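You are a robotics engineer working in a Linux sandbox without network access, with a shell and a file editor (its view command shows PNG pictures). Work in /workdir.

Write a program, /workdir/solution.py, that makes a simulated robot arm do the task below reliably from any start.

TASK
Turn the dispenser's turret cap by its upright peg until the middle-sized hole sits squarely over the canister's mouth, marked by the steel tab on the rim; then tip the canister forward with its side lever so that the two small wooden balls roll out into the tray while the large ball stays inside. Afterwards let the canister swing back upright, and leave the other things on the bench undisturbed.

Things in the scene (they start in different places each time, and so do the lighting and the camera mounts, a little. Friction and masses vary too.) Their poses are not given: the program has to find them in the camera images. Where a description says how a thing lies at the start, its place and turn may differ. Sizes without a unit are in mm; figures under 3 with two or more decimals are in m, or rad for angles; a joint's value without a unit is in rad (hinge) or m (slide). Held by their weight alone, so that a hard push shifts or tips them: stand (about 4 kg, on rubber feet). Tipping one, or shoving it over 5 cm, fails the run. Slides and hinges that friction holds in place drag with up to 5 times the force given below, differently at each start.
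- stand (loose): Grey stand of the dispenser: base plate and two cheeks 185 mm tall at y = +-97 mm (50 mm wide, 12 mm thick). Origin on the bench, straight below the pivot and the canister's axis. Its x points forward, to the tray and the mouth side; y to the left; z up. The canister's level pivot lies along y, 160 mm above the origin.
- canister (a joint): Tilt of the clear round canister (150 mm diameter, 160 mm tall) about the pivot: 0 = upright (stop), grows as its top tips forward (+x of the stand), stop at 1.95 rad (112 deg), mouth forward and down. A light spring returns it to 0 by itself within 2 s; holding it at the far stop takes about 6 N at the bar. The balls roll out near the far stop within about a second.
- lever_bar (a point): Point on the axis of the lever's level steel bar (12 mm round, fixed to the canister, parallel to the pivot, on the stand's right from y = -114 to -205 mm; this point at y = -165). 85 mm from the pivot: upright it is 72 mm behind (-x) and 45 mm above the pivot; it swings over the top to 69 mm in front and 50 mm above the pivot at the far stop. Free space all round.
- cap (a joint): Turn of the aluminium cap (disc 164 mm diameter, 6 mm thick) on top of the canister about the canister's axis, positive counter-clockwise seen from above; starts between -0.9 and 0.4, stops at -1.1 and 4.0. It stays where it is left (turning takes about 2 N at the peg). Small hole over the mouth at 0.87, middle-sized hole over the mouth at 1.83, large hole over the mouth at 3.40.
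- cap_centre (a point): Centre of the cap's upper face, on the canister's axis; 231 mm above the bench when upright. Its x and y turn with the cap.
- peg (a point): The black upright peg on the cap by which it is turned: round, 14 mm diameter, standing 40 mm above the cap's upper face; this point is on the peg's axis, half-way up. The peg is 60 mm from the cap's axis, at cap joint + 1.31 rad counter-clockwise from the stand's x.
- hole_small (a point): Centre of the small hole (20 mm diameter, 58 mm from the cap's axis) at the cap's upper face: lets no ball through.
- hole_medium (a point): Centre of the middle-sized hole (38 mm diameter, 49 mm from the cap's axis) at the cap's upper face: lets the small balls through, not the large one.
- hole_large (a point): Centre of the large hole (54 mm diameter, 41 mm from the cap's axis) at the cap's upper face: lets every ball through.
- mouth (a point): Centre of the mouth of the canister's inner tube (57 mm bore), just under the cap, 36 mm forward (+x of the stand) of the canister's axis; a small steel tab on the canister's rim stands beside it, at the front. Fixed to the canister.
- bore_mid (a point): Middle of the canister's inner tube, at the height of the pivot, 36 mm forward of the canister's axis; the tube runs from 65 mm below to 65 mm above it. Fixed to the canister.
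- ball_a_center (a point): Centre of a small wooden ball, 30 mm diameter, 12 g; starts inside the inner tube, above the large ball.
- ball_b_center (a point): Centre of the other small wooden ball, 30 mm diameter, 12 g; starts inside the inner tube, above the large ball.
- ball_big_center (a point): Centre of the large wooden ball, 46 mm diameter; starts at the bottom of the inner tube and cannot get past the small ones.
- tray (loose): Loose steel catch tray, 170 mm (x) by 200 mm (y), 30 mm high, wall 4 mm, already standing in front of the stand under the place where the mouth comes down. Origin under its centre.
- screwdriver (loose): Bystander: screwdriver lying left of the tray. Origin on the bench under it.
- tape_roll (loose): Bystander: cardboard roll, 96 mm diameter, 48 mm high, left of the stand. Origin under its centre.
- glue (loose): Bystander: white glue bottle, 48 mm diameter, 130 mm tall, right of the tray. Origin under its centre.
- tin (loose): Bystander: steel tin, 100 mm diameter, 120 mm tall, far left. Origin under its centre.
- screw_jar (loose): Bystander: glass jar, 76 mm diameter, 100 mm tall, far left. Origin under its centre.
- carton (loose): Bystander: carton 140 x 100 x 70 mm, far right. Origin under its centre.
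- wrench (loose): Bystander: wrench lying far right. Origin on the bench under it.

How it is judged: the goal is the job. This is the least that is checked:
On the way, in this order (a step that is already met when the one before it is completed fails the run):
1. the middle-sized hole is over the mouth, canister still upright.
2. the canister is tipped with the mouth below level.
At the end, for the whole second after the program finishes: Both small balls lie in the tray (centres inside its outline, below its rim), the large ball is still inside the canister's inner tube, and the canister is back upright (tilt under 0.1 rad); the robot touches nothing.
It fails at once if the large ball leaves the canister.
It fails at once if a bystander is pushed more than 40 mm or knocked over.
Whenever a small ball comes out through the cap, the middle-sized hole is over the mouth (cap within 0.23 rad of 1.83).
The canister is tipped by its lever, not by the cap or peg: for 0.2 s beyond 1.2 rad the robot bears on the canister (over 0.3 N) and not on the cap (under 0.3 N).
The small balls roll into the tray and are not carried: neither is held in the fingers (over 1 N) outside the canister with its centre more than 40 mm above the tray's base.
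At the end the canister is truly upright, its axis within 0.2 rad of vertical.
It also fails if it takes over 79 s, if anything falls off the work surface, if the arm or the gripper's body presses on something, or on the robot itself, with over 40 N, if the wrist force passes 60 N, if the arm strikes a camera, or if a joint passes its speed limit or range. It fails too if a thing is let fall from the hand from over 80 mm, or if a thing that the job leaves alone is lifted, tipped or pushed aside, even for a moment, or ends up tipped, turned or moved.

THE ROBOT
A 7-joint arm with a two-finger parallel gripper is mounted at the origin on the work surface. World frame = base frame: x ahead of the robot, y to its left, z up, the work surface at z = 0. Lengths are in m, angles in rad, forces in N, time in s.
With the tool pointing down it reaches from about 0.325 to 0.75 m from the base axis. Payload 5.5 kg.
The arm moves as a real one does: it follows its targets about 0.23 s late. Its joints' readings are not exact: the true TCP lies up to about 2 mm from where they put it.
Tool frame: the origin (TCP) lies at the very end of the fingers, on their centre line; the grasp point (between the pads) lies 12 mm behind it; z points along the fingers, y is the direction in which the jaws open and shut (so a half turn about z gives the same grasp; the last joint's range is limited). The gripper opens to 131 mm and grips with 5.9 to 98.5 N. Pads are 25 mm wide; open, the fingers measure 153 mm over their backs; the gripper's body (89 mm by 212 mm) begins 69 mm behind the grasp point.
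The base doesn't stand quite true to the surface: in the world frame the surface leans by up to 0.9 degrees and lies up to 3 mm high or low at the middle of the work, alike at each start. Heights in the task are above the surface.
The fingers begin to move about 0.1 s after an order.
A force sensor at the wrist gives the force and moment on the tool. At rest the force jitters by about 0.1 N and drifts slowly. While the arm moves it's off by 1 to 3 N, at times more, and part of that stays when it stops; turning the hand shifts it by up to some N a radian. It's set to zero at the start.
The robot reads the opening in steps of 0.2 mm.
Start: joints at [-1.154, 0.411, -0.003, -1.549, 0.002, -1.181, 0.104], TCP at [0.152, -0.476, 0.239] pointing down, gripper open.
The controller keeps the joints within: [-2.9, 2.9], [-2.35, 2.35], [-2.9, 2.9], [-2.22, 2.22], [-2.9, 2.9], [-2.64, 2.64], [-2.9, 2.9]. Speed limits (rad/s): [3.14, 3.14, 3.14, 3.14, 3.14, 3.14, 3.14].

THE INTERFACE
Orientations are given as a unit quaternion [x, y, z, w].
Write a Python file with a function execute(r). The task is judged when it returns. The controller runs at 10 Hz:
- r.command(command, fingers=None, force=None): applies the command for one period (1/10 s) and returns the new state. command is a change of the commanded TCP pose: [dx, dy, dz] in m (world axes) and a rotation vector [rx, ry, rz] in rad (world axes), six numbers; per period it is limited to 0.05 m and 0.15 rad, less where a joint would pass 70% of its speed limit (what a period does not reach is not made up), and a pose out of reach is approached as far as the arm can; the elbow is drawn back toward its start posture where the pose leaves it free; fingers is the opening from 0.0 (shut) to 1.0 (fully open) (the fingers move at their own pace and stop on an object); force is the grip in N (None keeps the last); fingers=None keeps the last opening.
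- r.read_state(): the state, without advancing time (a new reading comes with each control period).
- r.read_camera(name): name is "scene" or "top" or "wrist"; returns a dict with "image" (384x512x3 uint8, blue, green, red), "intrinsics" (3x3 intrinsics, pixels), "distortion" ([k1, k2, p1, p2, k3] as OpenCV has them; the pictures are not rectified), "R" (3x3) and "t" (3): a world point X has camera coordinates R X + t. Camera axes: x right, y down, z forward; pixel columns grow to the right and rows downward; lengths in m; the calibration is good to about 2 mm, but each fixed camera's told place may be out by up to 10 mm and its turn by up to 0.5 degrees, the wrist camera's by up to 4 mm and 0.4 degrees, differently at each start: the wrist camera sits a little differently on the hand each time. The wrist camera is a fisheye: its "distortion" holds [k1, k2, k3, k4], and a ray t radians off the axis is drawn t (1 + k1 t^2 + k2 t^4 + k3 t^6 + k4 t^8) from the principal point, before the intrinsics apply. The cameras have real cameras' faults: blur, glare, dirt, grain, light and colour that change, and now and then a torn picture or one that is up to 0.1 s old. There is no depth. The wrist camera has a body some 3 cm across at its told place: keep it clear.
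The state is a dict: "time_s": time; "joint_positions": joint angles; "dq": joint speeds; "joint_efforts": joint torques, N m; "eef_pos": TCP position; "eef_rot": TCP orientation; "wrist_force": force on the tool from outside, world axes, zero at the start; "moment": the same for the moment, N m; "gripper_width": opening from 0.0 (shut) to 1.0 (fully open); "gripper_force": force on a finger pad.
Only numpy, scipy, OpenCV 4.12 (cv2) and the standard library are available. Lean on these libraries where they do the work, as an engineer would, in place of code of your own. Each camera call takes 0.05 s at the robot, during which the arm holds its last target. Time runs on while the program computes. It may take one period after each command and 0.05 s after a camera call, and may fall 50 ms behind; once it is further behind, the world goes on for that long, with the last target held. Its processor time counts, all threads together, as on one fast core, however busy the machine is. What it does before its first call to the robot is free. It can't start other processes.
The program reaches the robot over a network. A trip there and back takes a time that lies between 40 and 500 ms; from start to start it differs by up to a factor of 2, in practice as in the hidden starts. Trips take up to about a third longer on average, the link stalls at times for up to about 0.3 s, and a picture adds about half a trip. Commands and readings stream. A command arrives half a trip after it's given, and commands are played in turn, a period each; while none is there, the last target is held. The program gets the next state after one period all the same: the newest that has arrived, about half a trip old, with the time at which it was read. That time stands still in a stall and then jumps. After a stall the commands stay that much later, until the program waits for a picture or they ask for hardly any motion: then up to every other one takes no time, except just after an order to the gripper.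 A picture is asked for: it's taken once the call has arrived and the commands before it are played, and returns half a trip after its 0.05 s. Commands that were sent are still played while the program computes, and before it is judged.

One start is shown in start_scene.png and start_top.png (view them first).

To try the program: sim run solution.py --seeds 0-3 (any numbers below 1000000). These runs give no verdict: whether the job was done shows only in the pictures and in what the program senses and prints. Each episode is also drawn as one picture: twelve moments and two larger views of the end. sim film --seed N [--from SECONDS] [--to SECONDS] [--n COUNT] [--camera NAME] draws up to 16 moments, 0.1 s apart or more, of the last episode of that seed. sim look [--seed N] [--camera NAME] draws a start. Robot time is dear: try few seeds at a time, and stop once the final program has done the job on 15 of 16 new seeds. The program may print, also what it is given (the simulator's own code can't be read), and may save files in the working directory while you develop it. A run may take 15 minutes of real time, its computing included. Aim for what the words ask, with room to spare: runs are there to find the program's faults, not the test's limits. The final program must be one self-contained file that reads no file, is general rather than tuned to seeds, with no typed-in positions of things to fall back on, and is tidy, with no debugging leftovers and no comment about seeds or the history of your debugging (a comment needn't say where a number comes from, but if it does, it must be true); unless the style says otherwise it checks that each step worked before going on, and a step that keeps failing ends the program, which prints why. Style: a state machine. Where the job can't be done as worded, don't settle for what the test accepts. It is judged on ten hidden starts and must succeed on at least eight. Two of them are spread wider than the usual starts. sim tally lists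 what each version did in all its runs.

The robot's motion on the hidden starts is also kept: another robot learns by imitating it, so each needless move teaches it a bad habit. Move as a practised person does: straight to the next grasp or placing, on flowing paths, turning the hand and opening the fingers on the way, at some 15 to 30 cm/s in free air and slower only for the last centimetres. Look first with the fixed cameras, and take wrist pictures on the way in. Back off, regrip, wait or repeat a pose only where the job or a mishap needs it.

View /workdir/start_scene.png

View /workdir/start_top.png

```bash
cd /workdir; ls -la; sim --help; sim run --help; sim look --help; sim film --help; nproc; python3 -V
```

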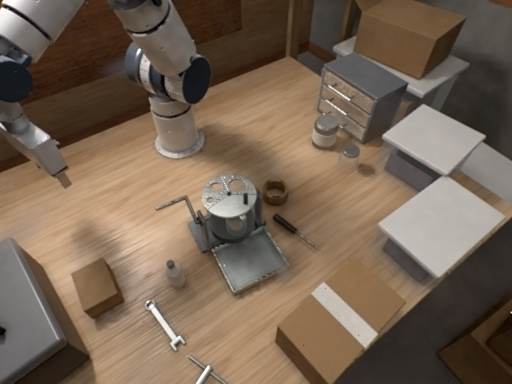

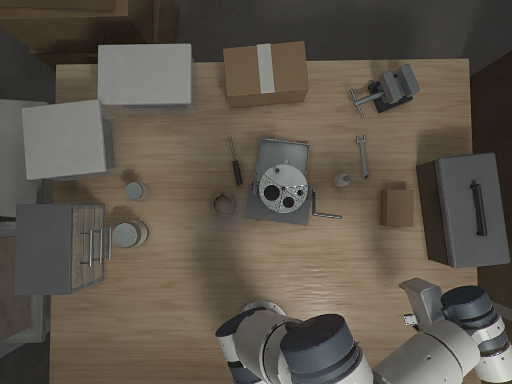

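```text
total 496
drwxr-xr-x  3 agent agent   4096 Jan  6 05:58 .
drwxr-xr-x 23 root  root    4096 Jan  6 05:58 ..
drwxr-xr-x  2 agent agent   4096 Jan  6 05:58 pics
-rw-r--r--  1 agent agent 253492 Jan  1  1970 start_scene.png
-rw-r--r--  1 agent agent 239865 Jan  1  1970 start_top.png
usage: sim [-h] {run,look,film,tally} ...

positional arguments:
  {run,look,film,tally}

options:
  -h, --help            show this help message and exit
usage: sim run [-h] [--seeds SEEDS] [--film] program

positional arguments:
  program

options:
  -h, --help     show this help message and exit
  --seeds SEEDS
  --film
usage: sim look [-h] [--seed SEED] [--camera CAMERA]

options:
  -h, --help       show this help message and exit
  --seed SEED
  --camera CAMERA
usage: sim film [-h] [--seed SEED] [--from START] [--to STOP] [--n N]
                [--camera CAMERA]

options:
  -h, --help       show this help message and exit
  --seed SEED
  --from START
  --to STOP
  --n N
  --camera CAMERA
4
Python 3.13.15
```

```bash
cd /workdir; ls pics; sim look --seed 1; sim look --seed 1 --camera wrist; sim look --seed 2 --camera top; ls pics; python3 -c "
import cv2
for n in ['top','scene']:
    im=cv2.imread(f'start_{n}.png'); print(im.shape)
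a=cv2.imread('start_top.png')[120:240,220:360]; b=cv2.imread('start_scene.png')[160:300,150:300]
import numpy as np
cv2.imwrite('/tmp/z.png',np.hstack([cv2.resize(a,(840,720),interpolation=cv2.INTER_CUBIC),cv2.resize(b,(771,720),interpolation=cv2.INTER_CUBIC)]))
"; pip list 2>/dev/null
```

View /tmp/z.png

```text
picture: /workdir/pics/look_1.png
picture: /workdir/pics/look_2.png
picture: /workdir/pics/look_3.png
look_1.png
look_2.png
look_3.png
(384, 512, 3)
(384, 512, 3)
```

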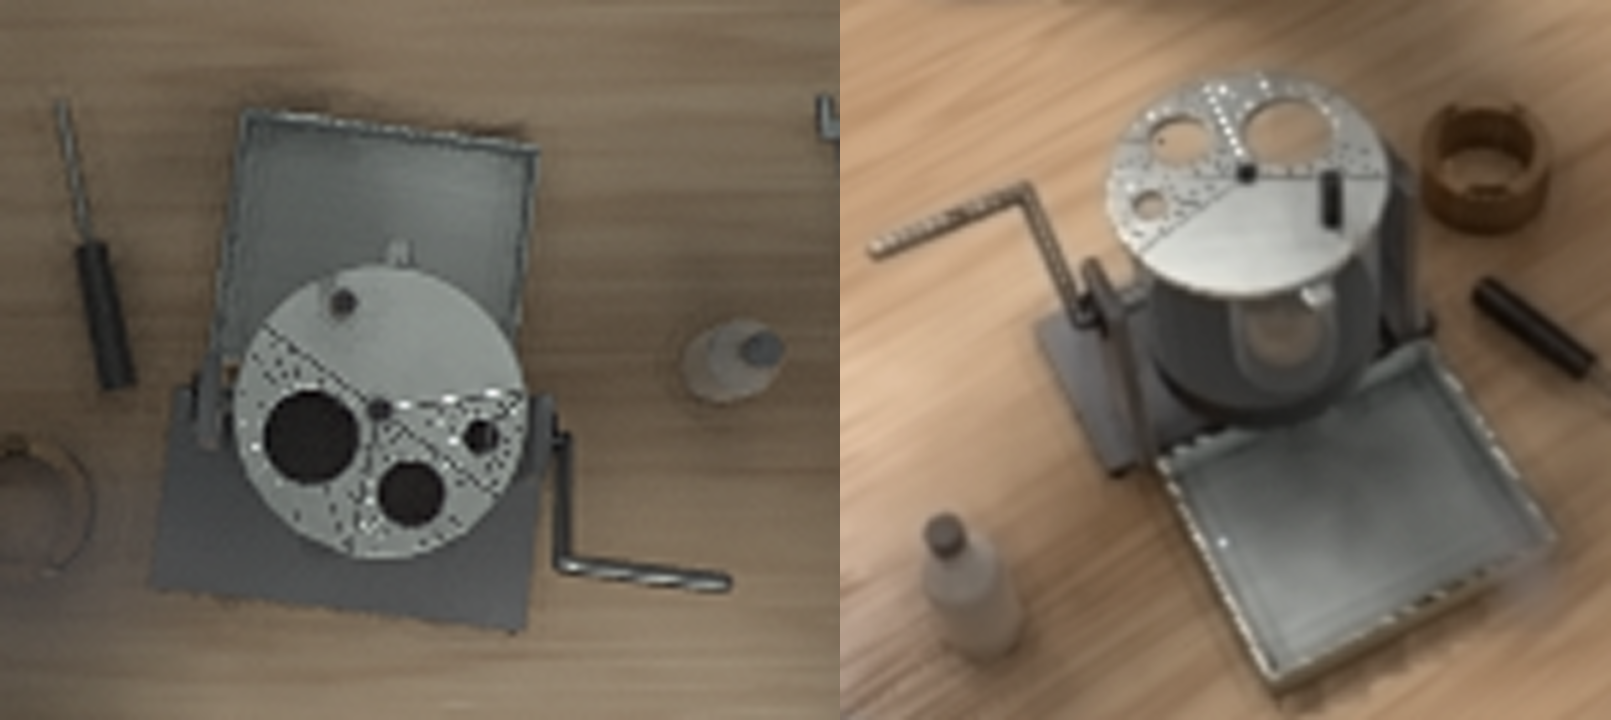

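View /workdir/pics/look_1.png

View /workdir/pics/look_2.png

View /workdir/pics/look_3.png

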